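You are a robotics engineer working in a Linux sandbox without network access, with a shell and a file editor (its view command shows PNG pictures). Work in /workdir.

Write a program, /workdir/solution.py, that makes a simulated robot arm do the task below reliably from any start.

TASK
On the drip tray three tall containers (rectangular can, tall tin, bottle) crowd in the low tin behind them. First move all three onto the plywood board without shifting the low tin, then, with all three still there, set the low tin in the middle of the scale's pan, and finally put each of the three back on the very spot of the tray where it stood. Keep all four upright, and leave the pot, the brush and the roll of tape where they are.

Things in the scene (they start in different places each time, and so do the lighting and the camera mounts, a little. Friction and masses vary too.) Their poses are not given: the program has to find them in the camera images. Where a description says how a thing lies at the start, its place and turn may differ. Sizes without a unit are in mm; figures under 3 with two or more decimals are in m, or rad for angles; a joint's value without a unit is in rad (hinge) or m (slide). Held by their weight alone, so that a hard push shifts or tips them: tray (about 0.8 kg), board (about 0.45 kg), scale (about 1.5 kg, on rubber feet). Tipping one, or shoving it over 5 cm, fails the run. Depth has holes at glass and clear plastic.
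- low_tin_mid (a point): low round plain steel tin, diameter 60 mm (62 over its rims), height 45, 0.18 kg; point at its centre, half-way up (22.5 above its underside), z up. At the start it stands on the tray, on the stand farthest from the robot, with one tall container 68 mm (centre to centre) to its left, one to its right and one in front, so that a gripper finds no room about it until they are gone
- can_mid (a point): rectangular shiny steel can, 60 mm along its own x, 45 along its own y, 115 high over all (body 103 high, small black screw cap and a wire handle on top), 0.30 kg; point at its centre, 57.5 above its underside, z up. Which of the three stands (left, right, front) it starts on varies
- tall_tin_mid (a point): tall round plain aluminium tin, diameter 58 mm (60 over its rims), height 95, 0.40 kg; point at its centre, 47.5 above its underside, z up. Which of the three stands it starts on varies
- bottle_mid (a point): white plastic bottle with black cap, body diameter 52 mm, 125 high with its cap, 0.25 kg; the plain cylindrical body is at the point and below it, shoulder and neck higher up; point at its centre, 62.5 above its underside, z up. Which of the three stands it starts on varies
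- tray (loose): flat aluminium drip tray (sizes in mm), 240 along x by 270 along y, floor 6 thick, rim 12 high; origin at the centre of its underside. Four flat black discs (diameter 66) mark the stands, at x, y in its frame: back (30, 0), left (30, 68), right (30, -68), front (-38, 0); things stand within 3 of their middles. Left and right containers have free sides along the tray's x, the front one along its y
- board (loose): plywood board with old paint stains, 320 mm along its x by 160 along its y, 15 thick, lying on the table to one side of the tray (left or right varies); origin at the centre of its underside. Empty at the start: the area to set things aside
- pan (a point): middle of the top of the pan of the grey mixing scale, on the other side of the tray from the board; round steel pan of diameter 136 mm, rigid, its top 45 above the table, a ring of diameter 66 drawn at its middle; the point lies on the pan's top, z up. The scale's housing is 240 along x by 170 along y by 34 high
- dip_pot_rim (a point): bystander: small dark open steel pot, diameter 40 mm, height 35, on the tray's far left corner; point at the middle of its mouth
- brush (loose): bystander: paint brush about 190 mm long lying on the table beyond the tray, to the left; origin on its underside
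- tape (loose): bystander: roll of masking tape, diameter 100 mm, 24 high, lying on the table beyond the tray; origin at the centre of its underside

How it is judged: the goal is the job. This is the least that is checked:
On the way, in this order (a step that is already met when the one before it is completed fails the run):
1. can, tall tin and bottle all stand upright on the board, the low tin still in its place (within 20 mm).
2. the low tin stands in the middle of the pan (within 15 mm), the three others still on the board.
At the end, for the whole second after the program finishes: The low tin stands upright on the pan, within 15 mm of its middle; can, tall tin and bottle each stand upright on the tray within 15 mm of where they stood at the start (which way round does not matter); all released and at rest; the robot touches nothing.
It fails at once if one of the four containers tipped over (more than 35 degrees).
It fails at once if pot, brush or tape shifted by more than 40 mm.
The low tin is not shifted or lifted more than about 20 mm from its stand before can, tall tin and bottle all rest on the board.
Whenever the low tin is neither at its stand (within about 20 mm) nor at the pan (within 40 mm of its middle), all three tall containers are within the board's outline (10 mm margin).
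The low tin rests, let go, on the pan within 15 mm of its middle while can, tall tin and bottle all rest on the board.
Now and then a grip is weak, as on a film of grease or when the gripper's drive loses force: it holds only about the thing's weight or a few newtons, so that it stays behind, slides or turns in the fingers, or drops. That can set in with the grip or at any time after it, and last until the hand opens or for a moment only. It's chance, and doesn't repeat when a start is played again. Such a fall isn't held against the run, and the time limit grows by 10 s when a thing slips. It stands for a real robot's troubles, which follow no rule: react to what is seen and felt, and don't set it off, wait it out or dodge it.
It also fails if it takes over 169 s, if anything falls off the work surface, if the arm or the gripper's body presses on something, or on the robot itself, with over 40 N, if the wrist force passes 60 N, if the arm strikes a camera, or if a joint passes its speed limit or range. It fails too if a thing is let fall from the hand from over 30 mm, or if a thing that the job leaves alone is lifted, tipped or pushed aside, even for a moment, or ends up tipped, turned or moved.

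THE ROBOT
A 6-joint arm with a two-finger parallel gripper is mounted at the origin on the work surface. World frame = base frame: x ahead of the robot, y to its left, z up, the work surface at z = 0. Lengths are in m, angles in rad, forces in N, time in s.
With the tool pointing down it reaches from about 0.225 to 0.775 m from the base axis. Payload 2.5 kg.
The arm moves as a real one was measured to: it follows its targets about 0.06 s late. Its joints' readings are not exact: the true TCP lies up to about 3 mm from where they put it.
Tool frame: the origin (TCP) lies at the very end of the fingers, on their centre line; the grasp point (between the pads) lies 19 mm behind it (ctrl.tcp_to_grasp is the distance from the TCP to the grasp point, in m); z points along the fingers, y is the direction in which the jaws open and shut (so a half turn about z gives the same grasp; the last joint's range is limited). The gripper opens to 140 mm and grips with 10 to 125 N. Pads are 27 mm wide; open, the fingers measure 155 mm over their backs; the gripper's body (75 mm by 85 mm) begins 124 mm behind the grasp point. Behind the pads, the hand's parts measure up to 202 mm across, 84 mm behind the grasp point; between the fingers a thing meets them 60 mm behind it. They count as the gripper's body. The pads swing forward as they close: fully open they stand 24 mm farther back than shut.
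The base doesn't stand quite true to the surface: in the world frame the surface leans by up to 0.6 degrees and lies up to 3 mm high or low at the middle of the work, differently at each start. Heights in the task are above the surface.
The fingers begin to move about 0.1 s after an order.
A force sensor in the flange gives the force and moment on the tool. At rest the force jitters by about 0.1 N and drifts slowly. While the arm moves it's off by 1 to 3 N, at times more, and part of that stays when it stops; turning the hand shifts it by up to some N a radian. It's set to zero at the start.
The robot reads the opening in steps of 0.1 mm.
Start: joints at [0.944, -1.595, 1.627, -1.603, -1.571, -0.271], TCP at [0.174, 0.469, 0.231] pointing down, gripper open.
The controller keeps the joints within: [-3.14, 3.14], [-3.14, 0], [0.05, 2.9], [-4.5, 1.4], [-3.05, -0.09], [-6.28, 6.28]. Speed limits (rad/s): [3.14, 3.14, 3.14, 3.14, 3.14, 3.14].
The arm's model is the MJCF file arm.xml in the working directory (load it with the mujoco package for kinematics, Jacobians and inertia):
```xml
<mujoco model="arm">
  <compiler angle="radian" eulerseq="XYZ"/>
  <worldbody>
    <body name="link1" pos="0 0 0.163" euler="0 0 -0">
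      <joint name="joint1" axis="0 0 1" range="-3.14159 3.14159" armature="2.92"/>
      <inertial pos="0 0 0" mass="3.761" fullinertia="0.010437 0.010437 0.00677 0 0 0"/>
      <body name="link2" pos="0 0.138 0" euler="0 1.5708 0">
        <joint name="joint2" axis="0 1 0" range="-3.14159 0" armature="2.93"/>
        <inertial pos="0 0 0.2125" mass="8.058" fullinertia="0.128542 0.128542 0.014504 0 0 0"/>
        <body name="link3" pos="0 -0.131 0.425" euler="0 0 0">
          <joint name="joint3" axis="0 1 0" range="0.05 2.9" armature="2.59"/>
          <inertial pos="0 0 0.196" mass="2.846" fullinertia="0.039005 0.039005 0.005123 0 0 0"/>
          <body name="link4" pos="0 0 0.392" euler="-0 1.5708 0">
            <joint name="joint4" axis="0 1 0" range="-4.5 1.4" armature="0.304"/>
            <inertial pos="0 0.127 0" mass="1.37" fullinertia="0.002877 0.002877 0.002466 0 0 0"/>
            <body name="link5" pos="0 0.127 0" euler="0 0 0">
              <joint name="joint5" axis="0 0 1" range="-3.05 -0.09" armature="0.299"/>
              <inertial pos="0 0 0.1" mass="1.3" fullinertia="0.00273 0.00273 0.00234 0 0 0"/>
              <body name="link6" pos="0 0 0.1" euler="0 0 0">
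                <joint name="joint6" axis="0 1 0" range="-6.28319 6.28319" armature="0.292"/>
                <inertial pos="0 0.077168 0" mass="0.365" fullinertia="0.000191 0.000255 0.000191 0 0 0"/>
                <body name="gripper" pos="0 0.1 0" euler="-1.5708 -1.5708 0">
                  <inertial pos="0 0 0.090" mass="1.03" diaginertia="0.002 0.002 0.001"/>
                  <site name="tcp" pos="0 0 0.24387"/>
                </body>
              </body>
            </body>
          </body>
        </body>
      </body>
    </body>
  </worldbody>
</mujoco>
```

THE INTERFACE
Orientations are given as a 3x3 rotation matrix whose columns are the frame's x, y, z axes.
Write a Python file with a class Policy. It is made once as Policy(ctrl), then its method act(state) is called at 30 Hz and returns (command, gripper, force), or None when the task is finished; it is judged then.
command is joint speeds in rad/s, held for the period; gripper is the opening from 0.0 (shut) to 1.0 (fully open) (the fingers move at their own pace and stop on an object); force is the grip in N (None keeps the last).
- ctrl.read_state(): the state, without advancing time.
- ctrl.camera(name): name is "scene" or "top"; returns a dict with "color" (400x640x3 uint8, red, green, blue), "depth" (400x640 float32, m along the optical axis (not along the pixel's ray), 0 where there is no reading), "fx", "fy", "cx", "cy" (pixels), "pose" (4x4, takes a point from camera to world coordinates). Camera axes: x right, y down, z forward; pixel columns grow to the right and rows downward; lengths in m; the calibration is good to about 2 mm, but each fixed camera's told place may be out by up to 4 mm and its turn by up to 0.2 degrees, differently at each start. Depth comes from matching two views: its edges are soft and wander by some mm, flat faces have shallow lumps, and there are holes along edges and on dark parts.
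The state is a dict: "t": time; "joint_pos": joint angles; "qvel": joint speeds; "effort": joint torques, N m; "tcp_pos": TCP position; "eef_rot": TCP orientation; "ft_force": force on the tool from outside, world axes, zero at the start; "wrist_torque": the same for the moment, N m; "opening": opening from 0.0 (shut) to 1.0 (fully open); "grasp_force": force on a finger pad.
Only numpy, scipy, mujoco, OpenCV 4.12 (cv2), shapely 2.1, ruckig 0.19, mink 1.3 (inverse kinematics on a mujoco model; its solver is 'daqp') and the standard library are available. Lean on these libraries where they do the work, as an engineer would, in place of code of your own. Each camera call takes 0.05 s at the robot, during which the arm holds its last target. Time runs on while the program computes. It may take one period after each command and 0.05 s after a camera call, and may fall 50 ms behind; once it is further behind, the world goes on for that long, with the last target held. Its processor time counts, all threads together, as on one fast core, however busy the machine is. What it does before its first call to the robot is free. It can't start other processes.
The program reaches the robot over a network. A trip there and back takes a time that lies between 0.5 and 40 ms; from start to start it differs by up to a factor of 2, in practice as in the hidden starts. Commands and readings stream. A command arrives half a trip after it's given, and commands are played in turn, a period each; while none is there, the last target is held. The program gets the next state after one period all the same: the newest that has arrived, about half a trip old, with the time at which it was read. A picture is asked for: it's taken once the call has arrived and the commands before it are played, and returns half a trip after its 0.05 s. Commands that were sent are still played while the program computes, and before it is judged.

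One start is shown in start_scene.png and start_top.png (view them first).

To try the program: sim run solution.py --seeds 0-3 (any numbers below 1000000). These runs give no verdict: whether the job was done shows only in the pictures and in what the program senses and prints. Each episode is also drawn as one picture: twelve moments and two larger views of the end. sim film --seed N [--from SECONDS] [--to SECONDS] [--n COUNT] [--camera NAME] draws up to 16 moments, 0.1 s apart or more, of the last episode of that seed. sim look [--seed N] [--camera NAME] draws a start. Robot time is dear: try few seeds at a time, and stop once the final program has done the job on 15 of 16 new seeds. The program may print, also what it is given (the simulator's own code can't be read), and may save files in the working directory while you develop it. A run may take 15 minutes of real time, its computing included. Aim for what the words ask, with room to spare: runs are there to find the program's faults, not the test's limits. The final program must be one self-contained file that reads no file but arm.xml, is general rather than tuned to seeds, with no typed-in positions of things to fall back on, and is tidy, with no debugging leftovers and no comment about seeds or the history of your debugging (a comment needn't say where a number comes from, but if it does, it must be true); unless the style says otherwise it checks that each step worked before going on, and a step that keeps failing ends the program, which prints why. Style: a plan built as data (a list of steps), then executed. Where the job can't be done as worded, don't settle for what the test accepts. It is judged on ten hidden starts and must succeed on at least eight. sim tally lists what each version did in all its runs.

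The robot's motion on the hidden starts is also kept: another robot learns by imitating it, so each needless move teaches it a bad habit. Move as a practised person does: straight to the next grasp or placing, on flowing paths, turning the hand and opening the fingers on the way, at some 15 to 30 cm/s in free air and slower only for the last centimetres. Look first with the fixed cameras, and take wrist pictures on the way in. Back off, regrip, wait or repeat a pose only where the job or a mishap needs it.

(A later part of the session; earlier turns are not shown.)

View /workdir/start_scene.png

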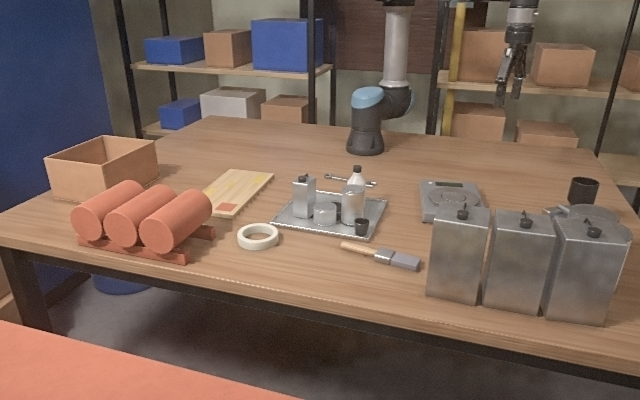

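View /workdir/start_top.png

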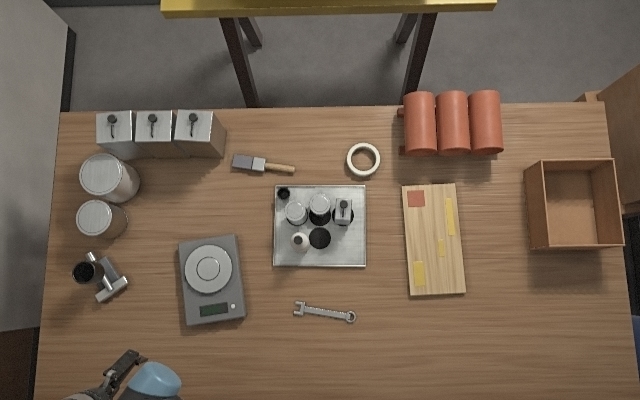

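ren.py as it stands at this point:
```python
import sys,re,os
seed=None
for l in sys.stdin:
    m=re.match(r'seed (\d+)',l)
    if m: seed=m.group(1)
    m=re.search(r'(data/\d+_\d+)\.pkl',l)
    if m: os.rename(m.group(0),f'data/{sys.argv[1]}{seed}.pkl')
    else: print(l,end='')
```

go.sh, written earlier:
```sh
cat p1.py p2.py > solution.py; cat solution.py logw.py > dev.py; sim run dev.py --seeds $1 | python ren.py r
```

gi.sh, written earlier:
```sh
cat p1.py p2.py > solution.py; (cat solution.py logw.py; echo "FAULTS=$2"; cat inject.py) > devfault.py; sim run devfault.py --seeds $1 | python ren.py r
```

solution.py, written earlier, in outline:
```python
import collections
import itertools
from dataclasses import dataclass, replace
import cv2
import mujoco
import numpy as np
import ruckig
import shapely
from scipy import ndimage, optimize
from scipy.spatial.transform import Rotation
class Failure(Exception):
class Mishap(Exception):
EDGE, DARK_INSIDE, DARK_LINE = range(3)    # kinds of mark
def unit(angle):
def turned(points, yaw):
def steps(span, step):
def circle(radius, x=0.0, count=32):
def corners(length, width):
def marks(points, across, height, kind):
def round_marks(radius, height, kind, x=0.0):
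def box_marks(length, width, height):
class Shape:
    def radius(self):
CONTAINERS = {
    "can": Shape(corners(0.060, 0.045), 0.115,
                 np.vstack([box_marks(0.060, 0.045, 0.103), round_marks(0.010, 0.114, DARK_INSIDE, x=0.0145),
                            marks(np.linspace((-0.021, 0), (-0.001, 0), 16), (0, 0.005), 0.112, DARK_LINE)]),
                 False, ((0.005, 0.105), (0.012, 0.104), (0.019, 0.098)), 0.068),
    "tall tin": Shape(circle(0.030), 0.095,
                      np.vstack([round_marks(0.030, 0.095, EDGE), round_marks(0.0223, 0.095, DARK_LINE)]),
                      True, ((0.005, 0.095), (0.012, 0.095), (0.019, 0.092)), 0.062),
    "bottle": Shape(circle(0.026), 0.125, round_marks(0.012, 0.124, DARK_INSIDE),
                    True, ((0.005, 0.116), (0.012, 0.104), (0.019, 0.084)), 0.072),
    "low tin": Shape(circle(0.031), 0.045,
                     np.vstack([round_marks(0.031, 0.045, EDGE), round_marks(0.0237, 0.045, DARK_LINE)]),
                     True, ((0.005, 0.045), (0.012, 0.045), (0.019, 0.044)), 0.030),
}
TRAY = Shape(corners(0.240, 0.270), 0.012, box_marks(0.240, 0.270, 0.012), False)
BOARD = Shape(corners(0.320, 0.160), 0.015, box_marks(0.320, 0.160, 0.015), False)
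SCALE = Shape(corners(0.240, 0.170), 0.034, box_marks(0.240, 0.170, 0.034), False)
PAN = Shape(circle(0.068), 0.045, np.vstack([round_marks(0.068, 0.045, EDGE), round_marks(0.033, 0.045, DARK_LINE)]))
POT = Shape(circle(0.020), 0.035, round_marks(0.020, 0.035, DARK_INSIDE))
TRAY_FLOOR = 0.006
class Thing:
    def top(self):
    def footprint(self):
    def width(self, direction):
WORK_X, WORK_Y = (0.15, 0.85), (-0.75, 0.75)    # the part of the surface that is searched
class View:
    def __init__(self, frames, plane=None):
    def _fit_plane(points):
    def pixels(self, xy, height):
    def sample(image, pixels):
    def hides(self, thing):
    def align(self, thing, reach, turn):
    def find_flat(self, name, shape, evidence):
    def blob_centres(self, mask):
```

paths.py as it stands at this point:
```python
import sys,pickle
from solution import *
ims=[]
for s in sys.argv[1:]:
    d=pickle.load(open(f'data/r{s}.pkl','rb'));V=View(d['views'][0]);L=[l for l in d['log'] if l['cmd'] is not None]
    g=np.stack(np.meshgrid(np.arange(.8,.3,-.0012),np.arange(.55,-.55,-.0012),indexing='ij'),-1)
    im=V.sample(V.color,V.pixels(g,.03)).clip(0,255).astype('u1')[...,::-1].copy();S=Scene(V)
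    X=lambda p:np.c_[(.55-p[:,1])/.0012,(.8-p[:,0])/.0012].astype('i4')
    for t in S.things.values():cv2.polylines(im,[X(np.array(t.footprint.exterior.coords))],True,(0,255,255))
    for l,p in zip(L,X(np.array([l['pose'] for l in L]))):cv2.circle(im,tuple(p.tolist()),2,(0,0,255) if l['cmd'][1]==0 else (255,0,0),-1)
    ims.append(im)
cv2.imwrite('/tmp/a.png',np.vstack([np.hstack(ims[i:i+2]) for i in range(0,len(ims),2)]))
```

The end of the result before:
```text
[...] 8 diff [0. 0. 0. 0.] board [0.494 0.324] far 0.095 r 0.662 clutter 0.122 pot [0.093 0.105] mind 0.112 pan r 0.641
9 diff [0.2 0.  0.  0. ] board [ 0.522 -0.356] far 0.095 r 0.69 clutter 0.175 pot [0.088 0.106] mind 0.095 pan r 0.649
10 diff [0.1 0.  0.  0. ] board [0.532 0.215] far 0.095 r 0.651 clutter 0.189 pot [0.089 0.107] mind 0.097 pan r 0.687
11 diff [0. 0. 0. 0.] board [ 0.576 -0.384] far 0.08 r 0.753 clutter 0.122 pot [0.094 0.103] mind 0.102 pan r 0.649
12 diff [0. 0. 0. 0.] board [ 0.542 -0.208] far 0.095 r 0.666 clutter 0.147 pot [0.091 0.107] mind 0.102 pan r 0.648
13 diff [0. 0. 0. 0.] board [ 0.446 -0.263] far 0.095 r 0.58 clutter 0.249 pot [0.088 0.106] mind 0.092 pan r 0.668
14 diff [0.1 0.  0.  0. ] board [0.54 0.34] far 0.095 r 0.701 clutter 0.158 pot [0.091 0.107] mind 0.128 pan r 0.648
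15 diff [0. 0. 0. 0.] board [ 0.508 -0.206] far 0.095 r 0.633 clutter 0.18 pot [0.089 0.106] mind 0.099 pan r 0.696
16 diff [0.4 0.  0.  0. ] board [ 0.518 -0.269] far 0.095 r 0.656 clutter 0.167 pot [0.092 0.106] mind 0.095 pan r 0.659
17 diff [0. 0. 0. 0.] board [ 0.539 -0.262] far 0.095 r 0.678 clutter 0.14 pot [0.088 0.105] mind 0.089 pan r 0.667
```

```bash
cd /workdir; sim run solution.py --seeds 1000-1007 > f1.txt; python - <<'E'
import re
t=open('/workdir/f1.txt').read()
t=re.sub(r'\n    The [a-z ]+ stands [a-z ]+, (\d+) mm off\.',r' \1',t)
print(t)
E
```

```text
seed 1000: ran (50.06 s, 0.43 s of it while the program computed)
  peaks (forces smoothed over 0.04 s; joint_speed as a share of its limit): {'wrist_N': 15.78, 'joint_speed': 0.42}
  printed: 3 4 1 1 2 2 1
    Done: the low tin is on the pan and the others are back on their spots.
seed 1001: ran (50.01 s, 0.42 s of it while the program computed)
  peaks (forces smoothed over 0.04 s; joint_speed as a share of its limit): {'wrist_N': 15.66, 'joint_speed': 0.34}
  printed: 1 6 3 4 3 7 2
    Done: the low tin is on the pan and the others are back on their spots.
seed 1002: ran (51.2 s, 0.42 s of it while the program computed)
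  peaks (forces smoothed over 0.04 s; joint_speed as a share of its limit): {'wrist_N': 16.64, 'joint_speed': 0.43}
  printed: 1 2 1 1 0 2 4
    Done: the low tin is on the pan and the others are back on their spots.
seed 1003: ran (51.31 s, 0.42 s of it while the program computed)
  peaks (forces smoothed over 0.04 s; joint_speed as a share of its limit): {'wrist_N': 16.03, 'joint_speed': 0.49}
  printed: 2 1 5 1 1 1 3
    Done: the low tin is on the pan and the others are back on their spots.
seed 1004: ran (52.26 s, 0.41 s of it while the program computed)
  peaks (forces smoothed over 0.04 s; joint_speed as a share of its limit): {'wrist_N': 11.7, 'joint_speed': 0.3}
  printed: 1 4 1 2 1 3 1
    Done: the low tin is on the pan and the others are back on their spots.
seed 1005: ran (50.59 s, 0.4 s of it while the program computed)
  peaks (forces smoothed over 0.04 s; joint_speed as a share of its limit): {'wrist_N': 17.37, 'joint_speed': 0.32}
  printed: 5 2 1 1 1 2 1
    Done: the low tin is on the pan and the others are back on their spots.
seed 1006: ran (52.35 s, 0.43 s of it while the program computed)
  peaks (forces smoothed over 0.04 s; joint_speed as a share of its limit): {'wrist_N': 14.34, 'joint_speed': 0.29}
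  printed: 2 2 3 2 1 1 2
    Done: the low tin is on the pan and the others are back on their spots.
seed 1007: ran (51.6 s, 0.42 s of it while the program computed)
  peaks (forces smoothed over 0.04 s; joint_speed as a share of its limit): {'wrist_N': 13.65, 'joint_speed': 0.5}
  printed: 2 2 5 2 2 7 2
    Done: the low tin is on the pan and the others are back on their spots.
seed 1000 drawn, picture: /workdir/pics/film_53_1000.png
seed 1001 drawn, picture: /workdir/pics/film_53_1001.png
seed 1002 drawn, picture: /workdir/pics/film_53_1002.png
seed 1003 drawn, picture: /workdir/pics/film_53_1003.png
seed 1004 drawn, picture: /workdir/pics/film_53_1004.png
seed 1005 drawn, picture: /workdir/pics/film_53_1005.png
seed 1006 drawn, picture: /workdir/pics/film_53_1006.png
seed 1007 drawn, picture: /workdir/pics/film_53_1007.png
8 run
```

```bash
cd /workdir; sim run solution.py --seeds 1008-1015 > f2.txt; python - <<'E'
import re
t=open('/workdir/f2.txt').read()
t=re.sub(r'\n    The [a-z ]+ stands [a-z ]+, (\d+) mm off\.',r' \1',t)
print(t)
E
sim tally; for s in $(seq 1000 1015); do sim look --seed $s --camera top; done > looks.txt; python - <<'E'
import cv2,glob,numpy as np
o=[]
for s,l in zip(range(1000,1016),open('/workdir/looks.txt')):
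    a=cv2.resize(cv2.imread(l.split()[-1]),(720,450))[:,60:660];b=cv2.imread(glob.glob(f'/workdir/pics/film_*_{s}.png')[0])[675:1125,:600]
    p=np.hstack([a[165:365,90:520],b[165:365,90:520]]);cv2.putText(p,str(s),(2,14),0,.5,(0,255,255));o.append(p)
cv2.imwrite('/tmp/a.png',np.hstack([np.vstack(o[:8]),np.vstack(o[8:])]))
E
```

View /tmp/a.png

```text
seed 1008: ran (53.32 s, 0.54 s of it while the program computed)
  peaks (forces smoothed over 0.04 s; joint_speed as a share of its limit): {'wrist_N': 16.04, 'joint_speed': 0.32}
  printed: 7 1 2 3 1 2
    Mishap while getting the tall tin back on its spot: the arm hides the result.
    Done: the low tin is on the pan and the others are back on their spots.
seed 1009: ran (50.85 s, 0.43 s of it while the program computed)
  peaks (forces smoothed over 0.04 s; joint_speed as a share of its limit): {'wrist_N': 17.62, 'joint_speed': 0.46}
  printed: 1 6 2 1 2 2 2
    Done: the low tin is on the pan and the others are back on their spots.
seed 1010: ran (49.49 s, 0.43 s of it while the program computed)
  peaks (forces smoothed over 0.04 s; joint_speed as a share of its limit): {'wrist_N': 10.94, 'joint_speed': 0.33}
  printed: 2 1 2 1 1 0 1
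    Done: the low tin is on the pan and the others are back on their spots.
seed 1011: ran (51.06 s, 0.44 s of it while the program computed)
  peaks (forces smoothed over 0.04 s; joint_speed as a share of its limit): {'wrist_N': 12.81, 'joint_speed': 0.38}
  printed: 3 2 2 2 1 2 2
    Done: the low tin is on the pan and the others are back on their spots.
seed 1012: ran (52.53 s, 0.38 s of it while the program computed)
  peaks (forces smoothed over 0.04 s; joint_speed as a share of its limit): {'wrist_N': 13.66, 'joint_speed': 0.5}
  printed: 5 2 3 5 3 4 3
    Done: the low tin is on the pan and the others are back on their spots.
seed 1013: ran (52.08 s, 0.4 s of it while the program computed)
  peaks (forces smoothed over 0.04 s; joint_speed as a share of its limit): {'wrist_N': 12.88, 'joint_speed': 0.41}
  printed: 3 2 1 3 1 2 2
    Done: the low tin is on the pan and the others are back on their spots.
seed 1014: ran (65.58 s, 0.76 s of it while the program computed)
  peaks (forces smoothed over 0.04 s; joint_speed as a share of its limit): {'wrist_N': 12.24, 'joint_speed': 0.36}
  printed: 2 1 2
    Mishap while getting the low tin on the pan: it slipped in the fingers.
    Mishap while getting the low tin on the pan: it slipped in the fingers. 4 1 2
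    Mishap while getting the bottle back on its spot: the arm hides the result.
    Done: the low tin is on the pan and the others are back on their spots.
seed 1015: ran (50.01 s, 0.42 s of it while the program computed)
  peaks (forces smoothed over 0.04 s; joint_speed as a share of its limit): {'wrist_N': 13.35, 'joint_speed': 0.39}
  printed: 7 3 6 1 2 1 3
    Done: the low tin is on the pan and the others are back on their spots.
seed 1008 drawn, picture: /workdir/pics/film_61_1008.png
seed 1009 drawn, picture: /workdir/pics/film_61_1009.png
seed 1010 drawn, picture: /workdir/pics/film_61_1010.png
seed 1011 drawn, picture: /workdir/pics/film_61_1011.png
seed 1012 drawn, picture: /workdir/pics/film_61_1012.png
seed 1013 drawn, picture: /workdir/pics/film_61_1013.png
seed 1014 drawn, picture: /workdir/pics/film_61_1014.png
seed 1015 drawn, picture: /workdir/pics/film_61_1015.png
8 run

version 1, grab.py: 4 runs, on seeds 0-3; peak wrist force 0 N, highest fall 0 mm, largest shift of a thing to be left alone 0 mm
version 2, grab.py: 14 runs, on seeds 4-17; peak wrist force 0 N, highest fall 0 mm, largest shift of a thing to be left alone 0 mm
version 3, dev.py: 2 runs, on seeds 0-1; peak wrist force 16 N, highest fall 0 mm, largest shift of a thing to be left alone 284 mm
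version 4, dev.py: 14 runs, on seeds 2-15; peak wrist force 22 N, highest fall 0 mm, largest shift of a thing to be left alone 4 mm
version 5, devfault.py: 2 runs, on seeds 0-1; peak wrist force 55 N, highest fall 0 mm, largest shift of a thing to be left alone 2 mm
version 6, devfault.py: 4 runs, on seeds 2-5; peak wrist force 38 N, highest fall 61 mm, largest shift of a thing to be left alone 371 mm
version 7, devfault.py: 3 runs, on seeds 2-4; peak wrist force 18 N, highest fall 32 mm, largest shift of a thing to be left alone 279 mm
version 8, devfault.py: 2 runs, on seeds 3-4; peak wrist force 18 N, highest fall 52 mm, largest shift of a thing to be left alone 220 mm
version 9, solution.py as it stands: 16 runs, on seeds 1000-1015; peak wrist force 18 N, highest fall 0 mm, largest shift of a thing to be left alone 7 mm
```

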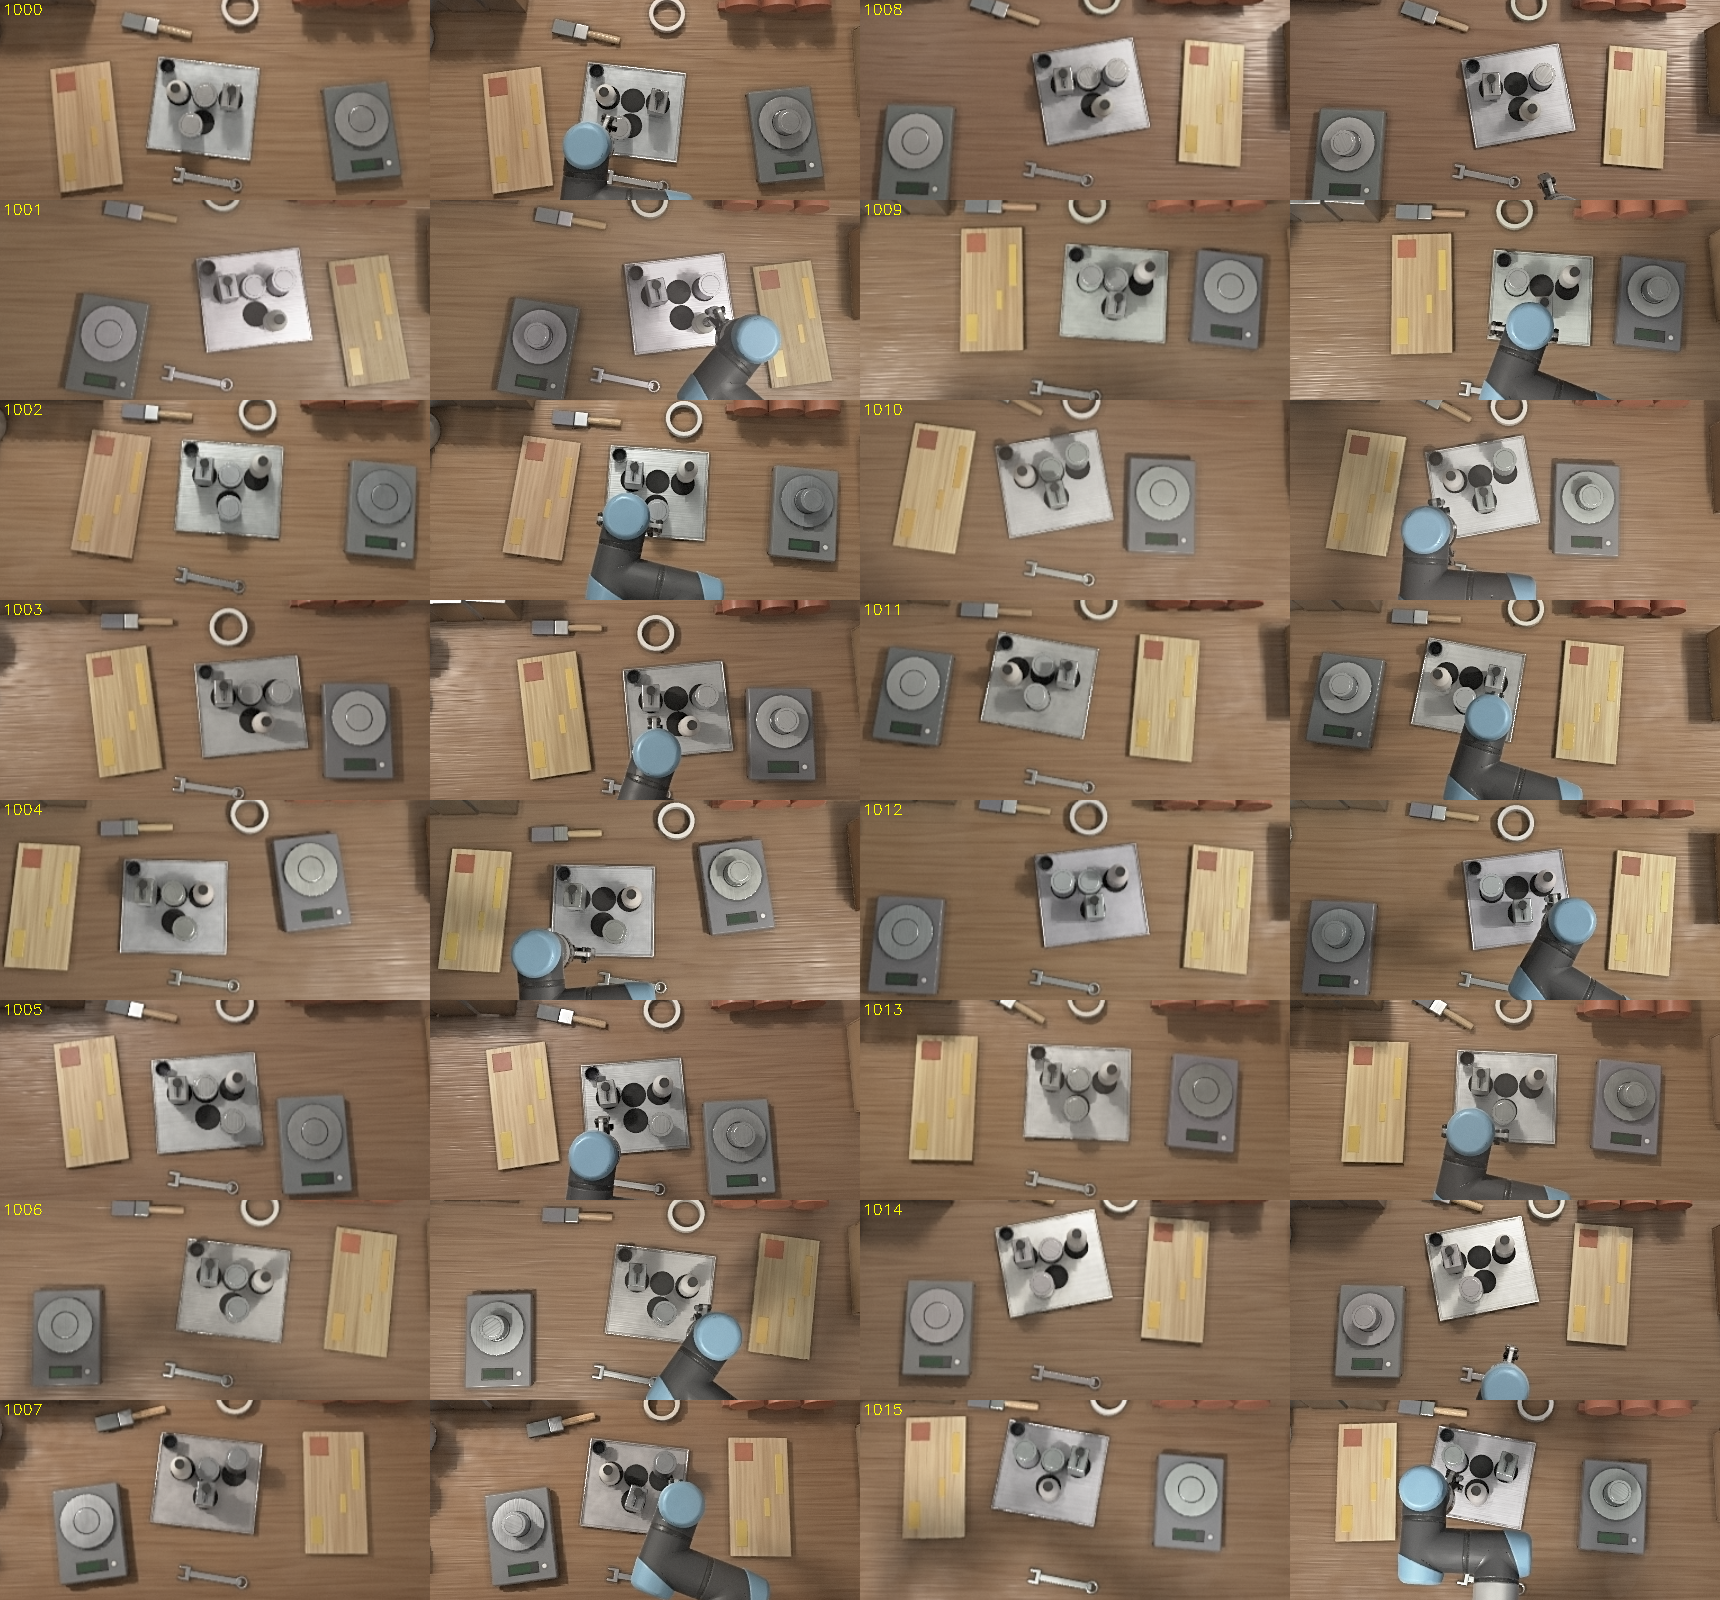

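```bash
cd /workdir; sim film --seed 1014 --from 23.5 --to 33 --n 16 --camera scene; sim film --seed 1007 --from 11 --to 43 --n 16 --camera top
```

View /workdir/pics/part_3_1014.png

View /workdir/pics/part_4_1007.png

```text
picture: /workdir/pics/part_3_1014.png
picture: /workdir/pics/part_4_1007.png
```

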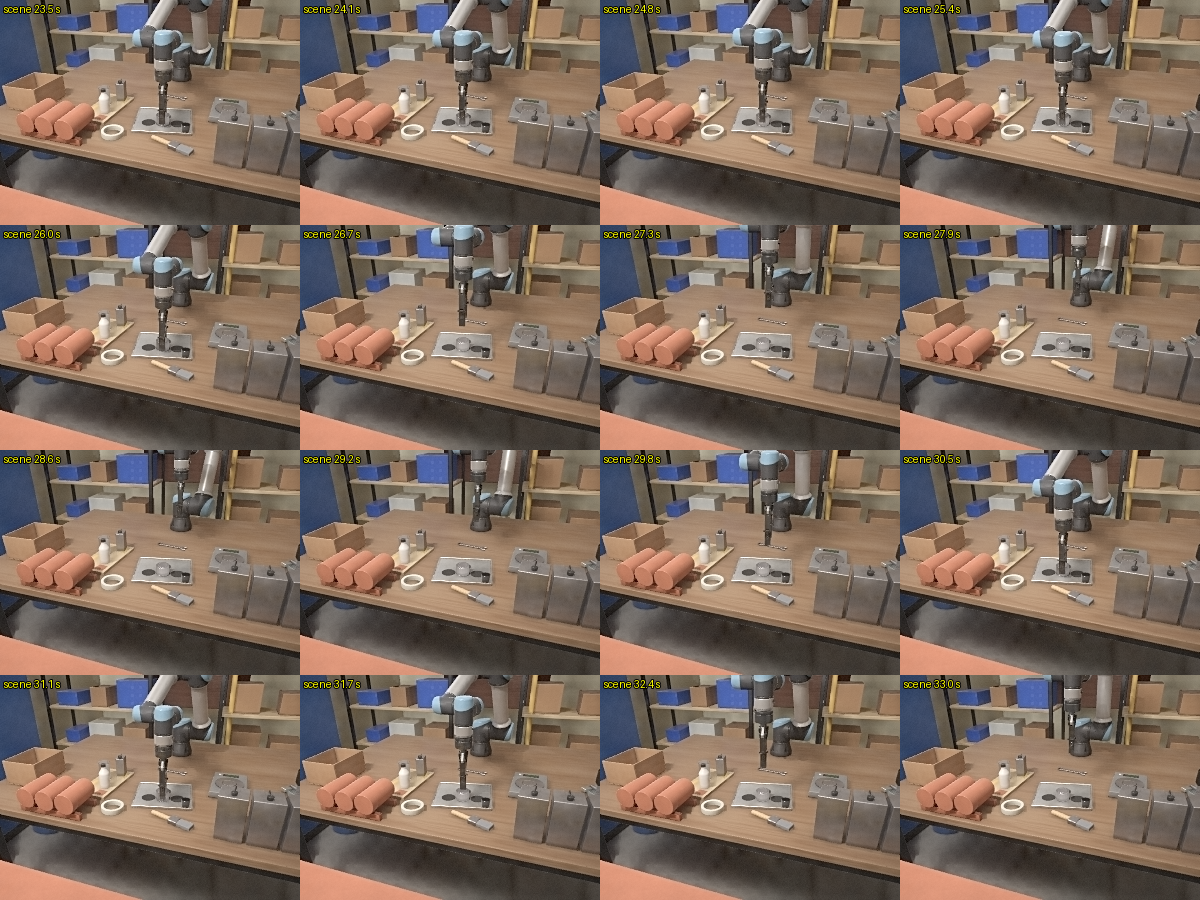

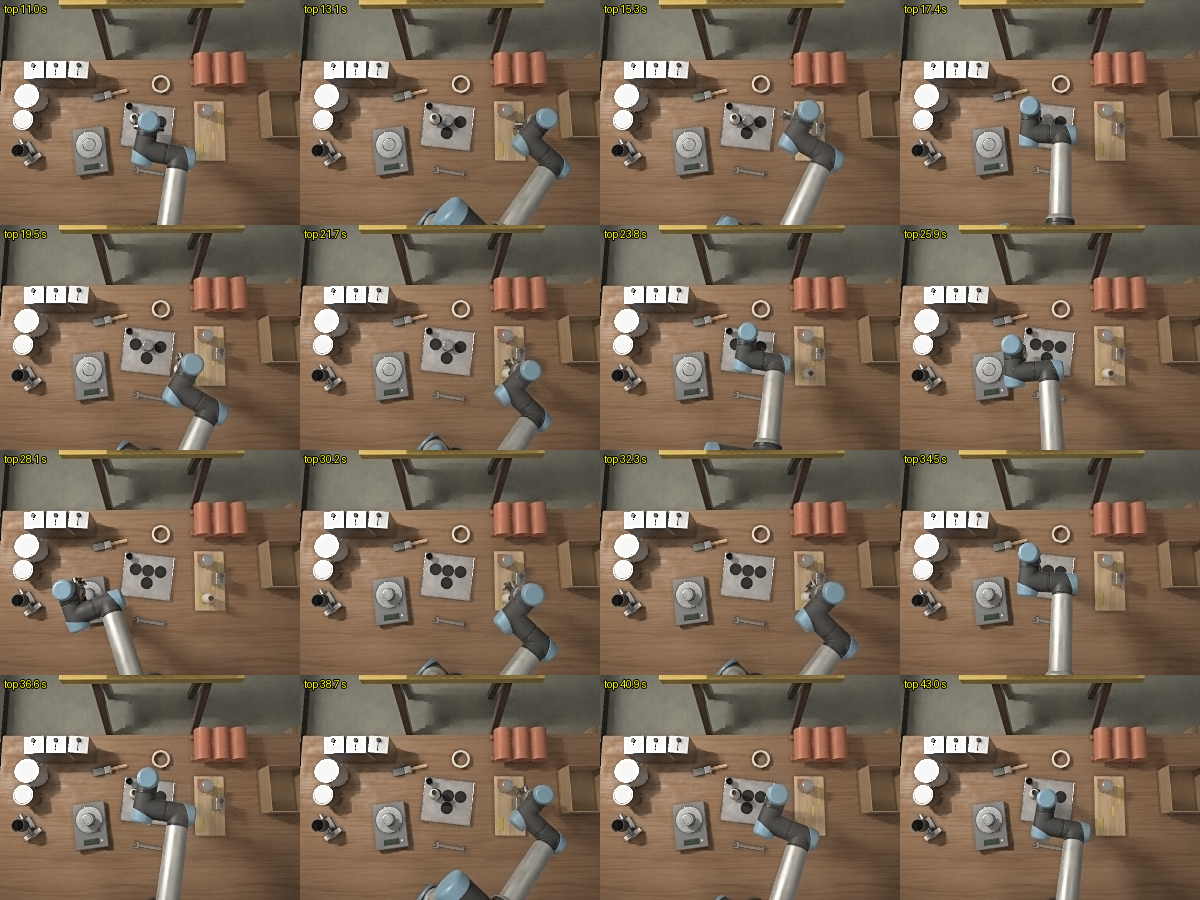

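```bash
cd /workdir; cat solution.py logw.py > dev.py; for s in 1014 1007; do sim run dev.py --seeds $s | python ren.py r; done; python - <<'E'
import pickle,numpy as np
np.set_printoptions(precision=1,suppress=True)
L=[l for l in pickle.load(open(f'data/r1014.pkl','rb'))['log'][1:] if 24.2<l['t']<25.6]
for l in L: print(round(l['t'],2),l['ft_force'],(l['pose'][2]*1000).round(1),round(l['grasp_force'],1),round(l['opening']*140,1),round(l['cmd'][1]*140,1))
E
```

```text
seed 1014: ran (52.96 s, 0.55 s of it while the program computed)
  peaks (forces smoothed over 0.04 s; joint_speed as a share of its limit): {'wrist_N': 12.18, 'joint_speed': 0.36}
  printed:
    The bottle stands on the board, 2 mm off.
    The tall tin stands on the board, 0 mm off.
    The can stands on the board, 1 mm off.
    The low tin stands on the pan, 4 mm off.
    The can stands back on its spot, 2 mm off.
    The tall tin stands back on its spot, 2 mm off.
    Mishap while getting the bottle back on its spot: the arm hides the result.
    Done: the low tin is on the pan and the others are back on their spots.
seed 1014 drawn, picture: /workdir/pics/film_62_1014.png
1 run
seed 1007: ran (51.7 s, 0.48 s of it while the program computed)
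  peaks (forces smoothed over 0.04 s; joint_speed as a share of its limit): {'wrist_N': 12.59, 'joint_speed': 0.5}
  printed:
    The tall tin stands on the board, 2 mm off.
    The can stands on the board, 0 mm off.
    The bottle stands on the board, 4 mm off.
    The low tin stands on the pan, 2 mm off.
    The bottle stands back on its spot, 2 mm off.
    The can stands back on its spot, 6 mm off.
    The tall tin stands back on its spot, 2 mm off.
    Done: the low tin is on the pan and the others are back on their spots.
seed 1007 drawn, picture: /workdir/pics/film_63_1007.png
1 run
24.22 [ 1.2  3.6 -3.3] 23.1 16.5 59.0 0.0
24.25 [ 0.9  3.6 -3. ] 27.1 16.5 59.0 0.0
24.28 [ 1.2  3.4 -4.1] 32.2 16.5 59.0 0.0
24.32 [ 1.   3.4 -4. ] 38.1 16.5 59.0 0.0
24.35 [ 0.7  4.5 -4.1] 44.5 16.5 59.0 0.0
24.38 [ 0.4  5.6 -4.4] 51.2 16.5 59.0 0.0
24.42 [ 0.8  4.9 -3.5] 57.8 16.5 59.0 0.0
24.45 [ 0.1  5.7 -4. ] 64.5 16.5 59.0 0.0
24.48 [ 0.8  5.2 -2.5] 70.9 16.5 59.0 0.0
24.52 [ 0.1  4.2 -2.4] 76.8 16.5 59.0 0.0
24.55 [ 0.9  4.5 -2.3] 81.9 16.5 59.0 0.0
24.58 [ 1.6  4.4 -2.1] 85.9 16.5 59.0 0.0
24.62 [ 1.4  4.1 -1. ] 88.8 16.5 59.0 0.0
24.65 [ 2.2  3.  -1.9] 90.7 16.5 59.0 0.0
24.68 [ 3.   2.6 -1.1] 91.6 16.5 59.0 0.0
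24.72 [ 1.9  2.  -1.2] 92.0 16.5 59.0 0.0
24.75 [ 2.5  2.4 -2.1] 92.0 16.5 59.0 0.0
24.78 [ 1.9  2.9 -1. ] 92.0 16.5 59.0 0.0
24.82 [ 0.6  2.7 -1.7] 92.0 16.5 59.0 0.0
24.85 [ 1.3  3.2 -1.9] 92.0 16.5 59.0 0.0
24.88 [ 0.6  3.6 -2.8] 92.0 16.5 59.0 0.0
24.92 [-0.5  3.6 -2.1] 92.0 16.5 59.0 0.0
24.95 [-0.7  4.1 -1.8] 92.0 16.5 59.0 0.0
24.98 [ 0.2  4.4 -2.3] 92.0 16.5 59.0 0.0
25.02 [ 1.3  4.5 -1.9] 92.0 16.5 59.0 0.0
25.05 [ 1.9  4.4 -2. ] 92.0 16.5 59.0 0.0
25.08 [ 1.6  4.2 -2.1] 92.0 16.5 59.0 0.0
25.12 [ 2.   3.3 -2.7] 92.0 16.5 59.0 0.0
25.15 [ 1.2  4.8 -3.2] 92.0 16.5 59.0 0.0
25.18 [ 2.   4.2 -1.9] 92.0 16.5 59.0 0.0
25.22 [ 0.8  4.1 -1.9] 92.0 16.5 59.0 0.0
25.25 [ 1.   3.9 -2.2] 92.0 16.5 59.0 0.0
25.28 [ 1.   4.  -2.5] 92.0 16.5 59.0 0.0
25.32 [ 0.5  3.9 -3.7] 92.0 16.5 59.0 0.0
25.35 [ 0.4  3.5 -3.8] 92.0 16.5 59.0 0.0
25.38 [-0.2  3.8 -0.8] 92.0 16.5 59.0 0.0
25.42 [ 0.9  3.6 -2. ] 92.0 16.5 59.0 0.0
25.45 [ 0.5  5.  -1.8] 92.0 16.5 59.0 0.0
25.48 [ 1.4  4.8 -2.4] 92.0 16.5 59.0 0.0
25.52 [ 1.5  5.2 -2.9] 92.0 16.5 59.0 0.0
25.55 [ 1.   5.1 -3.3] 92.0 16.5 59.0 0.0
25.58 [ 1.4  4.1 -2.8] 92.0 16.5 59.0 0.0
```

```bash
cd /workdir; cat > /tmp/u.py <<'E'
import sys;sys.path.insert(0,'.')
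from solution import *
import pickle
np.set_printoptions(precision=1,suppress=True,linewidth=220)
for s in (1014,1007,3):
    L=[l for l in pickle.load(open(f'data/r{s}.pkl','rb'))['log'] if l['cmd'] is not None]
    for i in range(1,len(L)):
        if L[i]['cmd'][1]==0 and L[i-1]['cmd'][1]>0.2 and L[i-1]['cmd'][1]<L[i-2]['cmd'][1]:
            W=L[i:i+14];z=np.array([l['pose'][2] for l in W]);k=np.argmax(z>z[0]+1e-6)
            print(s,round(L[i]['t'],1),'lift at',k,np.array([l['grasp_force'] for l in W]),np.array([l['opening']*140 for l in W[:8]]))
d=pickle.load(open('data/r1007.pkl','rb'));V0=View(d['views'][0]);S=Scene(V0);P=make_plan(S);o=[]
for k,xy in((0,P[5].goal.xy),(2,P[1].goal.xy),(6,P[5].goal.xy)):
    V=View(d['views'][k],V0.plane);t=S.find(V,['can'],shapely.Point(xy).buffer(.03))['can'];print(t.xy*1000,np.degrees(t.yaw))
    g=steps(.06,.0003);G=np.stack(np.meshgrid(-g,-g,indexing='ij'),-1)
    im=V.sample(V.color,V.pixels(t.xy+G,t.base+.103)).clip(0,255).astype('u1')[...,::-1].copy()
    cv2.polylines(im,[((.06-turned(t.shape.outline,t.yaw))[:,::-1]/.0003).astype('i4')],True,(0,0,255));o.append(im)
cv2.imwrite('/tmp/a.png',np.hstack(o))
E
python /tmp/u.py
```

View /tmp/a.png

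```text
1014 4.4 lift at 3 [ 0.5  1.6 16.  16.1 16.1 16.1 16.1 16.2 16.2 16.2 16.2 16.2 16.2 16.2] [55.5 52.2 50.8 50.8 50.8 50.8 50.8 50.6]
1014 10.5 lift at 3 [ 0.   0.4 16.9 17.  17.  16.9 16.6 16.6 16.6 16.6 16.6 16.6 16.6 16.6] [63.5 60.2 57.4 57.4 57.4 57.4 57.4 57.4]
1014 17.2 lift at 3 [ 0.   0.  17.5 17.5 17.5 17.4 17.1 17.1 17.1 17.1 17.1 17.1 17.1 17.1] [63.8 60.5 59.7 59.7 59.7 59.7 59.7 59.7]
1014 23.9 lift at 3 [ 0.   0.  16.7 16.7 16.7 16.7 16.5 16.5 16.5 16.5 16.5 16.5 16.5 16.5] [65.8 62.5 59.  59.  59.  59.  59.  59. ]
1014 30.8 lift at 3 [ 0.   9.3 16.3 16.3 16.3 16.2 16.3 16.3 16.3 16.3 16.3 16.3 16.3 16.3] [63.8 60.6 60.5 60.5 60.5 60.5 60.5 60.5]
1014 38.2 lift at 3 [ 0.   0.1 16.5 16.5 16.5 16.5 16.4 16.5 16.5 16.5 16.5 16.5 16.5 16.5] [63.8 60.5 57.4 57.4 57.4 57.4 57.4 57.4]
1014 45.0 lift at 3 [ 0.   0.3 16.  16.  16.  16.  16.1 16.2 16.2 16.2 16.2 16.2 16.2 16.2] [55.8 52.5 50.9 50.9 50.9 50.9 50.9 50.8]
1007 4.4 lift at 3 [ 0.   0.9 14.7 16.5 16.5 16.4 16.4 16.5 16.6 16.6 16.6 16.6 16.6 16.6] [63.8 60.5 57.4 57.4 57.4 57.4 57.4 57.4]
1007 10.2 lift at 3 [ 0.   0.5 17.3 17.3 17.3 17.1 16.8 16.8 16.8 16.8 16.8 16.8 16.8 16.8] [48.9 45.5 44.7 44.7 44.7 44.7 44.7 44.7]
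1007 17.4 lift at 3 [ 0.   0.  16.6 16.6 16.6 16.5 16.3 16.3 16.3 16.3 16.3 16.3 16.3 16.3] [55.8 52.5 50.5 50.5 50.5 50.5 50.5 50.5]
1007 24.5 lift at 3 [ 0.   0.  16.4 16.4 16.4 16.3 16.3 16.4 16.4 16.4 16.4 16.4 16.4 16.4] [65.7 62.5 59.  59.  59.  59.  59.  59. ]
1007 31.4 lift at 3 [ 0.   0.  16.4 16.4 16.4 16.2 16.1 16.1 16.1 16.1 16.2 16.2 16.1 16.1] [55.8 52.5 50.5 50.5 50.5 50.5 50.3 50.3]
1007 39.0 lift at 3 [11.5 15.2 15.2 15.2 15.2 15.1 15.3 15.5 15.5 15.5 15.5 15.5 15.5 15.5] [64.1 63.9 63.9 63.9 63.9 63.9 63.9 63.8]
1007 45.8 lift at 3 [ 0.   0.8 16.8 16.8 16.8 16.7 16.4 16.5 16.6 16.6 16.6 16.6 16.6 16.6] [63.7 60.3 57.4 57.4 57.4 57.4 57.4 57.4]
3 4.2 lift at 3 [ 0.   6.1 17.1 17.  16.9 16.8 16.6 16.5 16.5 16.5 16.5 16.5 16.5  0. ] [63.8 60.6 60.2 60.2 60.2 60.2 60.2 60.2]
3 9.5 lift at 3 [ 0.   0.7 17.6 17.6 17.6 17.5 17.3 17.3 17.3 17.3 17.3 17.3 17.2 17.2] [63.8 60.5 59.7 59.7 59.7 59.7 59.7 59.7]
3 15.7 lift at 3 [ 0.   0.9 16.  16.  16.  16.  16.3 16.7 16.7 16.7 16.7 16.7 16.7 16.7] [63.8 60.5 57.4 57.4 57.4 57.4 57.4 57.3]
3 20.7 lift at 3 [ 0.   0.  14.1 16.1 16.1 16.1 16.4 16.7 16.7 16.7 16.7 16.7 16.7 16.7] [63.8 60.5 57.4 57.4 57.4 57.4 57.3 57.3]
3 27.2 lift at 3 [ 0.   0.6 15.9 15.9 15.9 15.9 16.1 16.2 16.2 16.2 16.2 16.2 16.2 16.2] [55.8 52.5 50.8 50.8 50.8 50.8 50.8 50.8]
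3 34.2 lift at 3 [ 0.   0.7 16.4 16.4 16.4 16.3 16.4 16.4 16.4 16.4 16.4 16.4 16.4 16.4] [65.8 62.5 59.  59.  59.  59.  59.  59. ]
3 40.2 lift at 3 [ 0.   0.  15.7 15.7 15.7 15.7 16.1 16.2 16.2 16.3 16.3 16.3 16.3 16.3] [65.8 62.5 59.6 59.6 59.6 59.6 59.6 59.6]
3 46.3 lift at 3 [ 0.   0.  15.6 15.6 15.6 15.7 16.2 16.2 16.2 16.2 16.2 16.2 16.2 16.2] [55.8 52.5 50.9 50.9 50.9 50.9 50.8 50.8]
3 53.0 lift at 3 [ 0.   0.1 15.8 15.9 15.8 15.8 16.1 16.2 16.2 16.2 16.2 16.2 16.2 16.2] [55.8 52.5 50.6 50.6 50.6 50.6 50.6 50.6]
3 58.7 lift at 3 [ 0.   1.5 16.4 16.4 16.4 16.4 16.5 16.7 16.7 16.7 16.7 16.7 16.7 16.7] [63.8 60.5 57.4 57.4 57.4 57.4 57.4 57.4]
3 65.3 lift at 3 [ 0.   1.  17.5 17.6 17.6 17.5 17.3 17.2 17.2 17.2 17.2 17.2 17.2 17.2] [63.8 60.5 59.7 59.7 59.7 59.7 59.7 59.7]
[533.7  33.2] -4.7746482927568605
[ 544.9 -331.7] 4.7746482927568605
[531.3  27.8] -14.32394487827058
```

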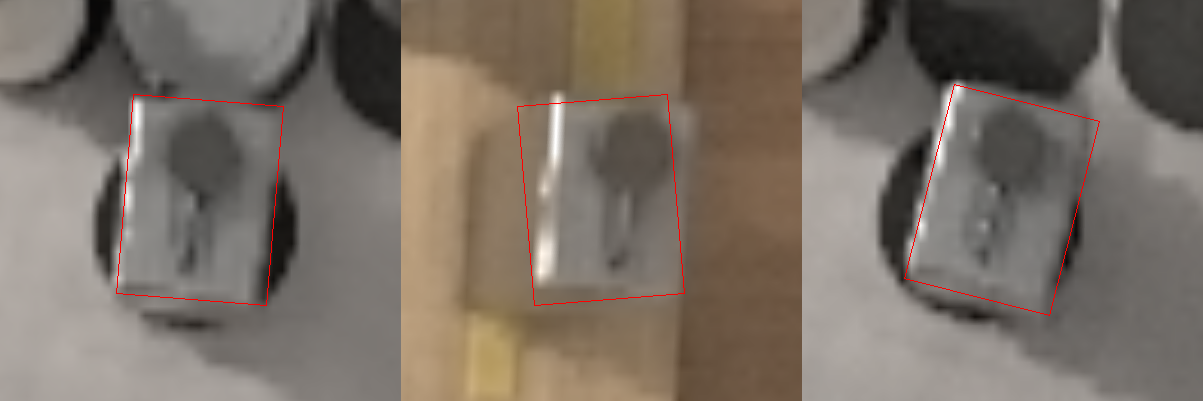

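```bash
cd /workdir; rm -rf data __pycache__ p1.py p2.py dev.py devfault.py inject.py logw.py go.sh gi.sh grab.py ren.py vis.py plot.py paths.py scan.py looks.txt f1.txt f2.txt; ls; grep -n -i -e seed -e dbg -e "open(" solution.py; sim tally | tail -3
```

```text
arm.xml
pics
solution.py
start_scene.png
start_top.png
version 8, devfault.py: 2 runs, on seeds 3-4; peak wrist force 18 N, highest fall 52 mm, largest shift of a thing to be left alone 220 mm
version 9, solution.py as it stands: 16 runs, on seeds 1000-1015; peak wrist force 18 N, highest fall 0 mm, largest shift of a thing to be left alone 7 mm
version 10, dev.py: 2 runs, on seeds 1007,1014; peak wrist force 13 N, highest fall 0 mm, largest shift of a thing to be left alone 6 mm
```

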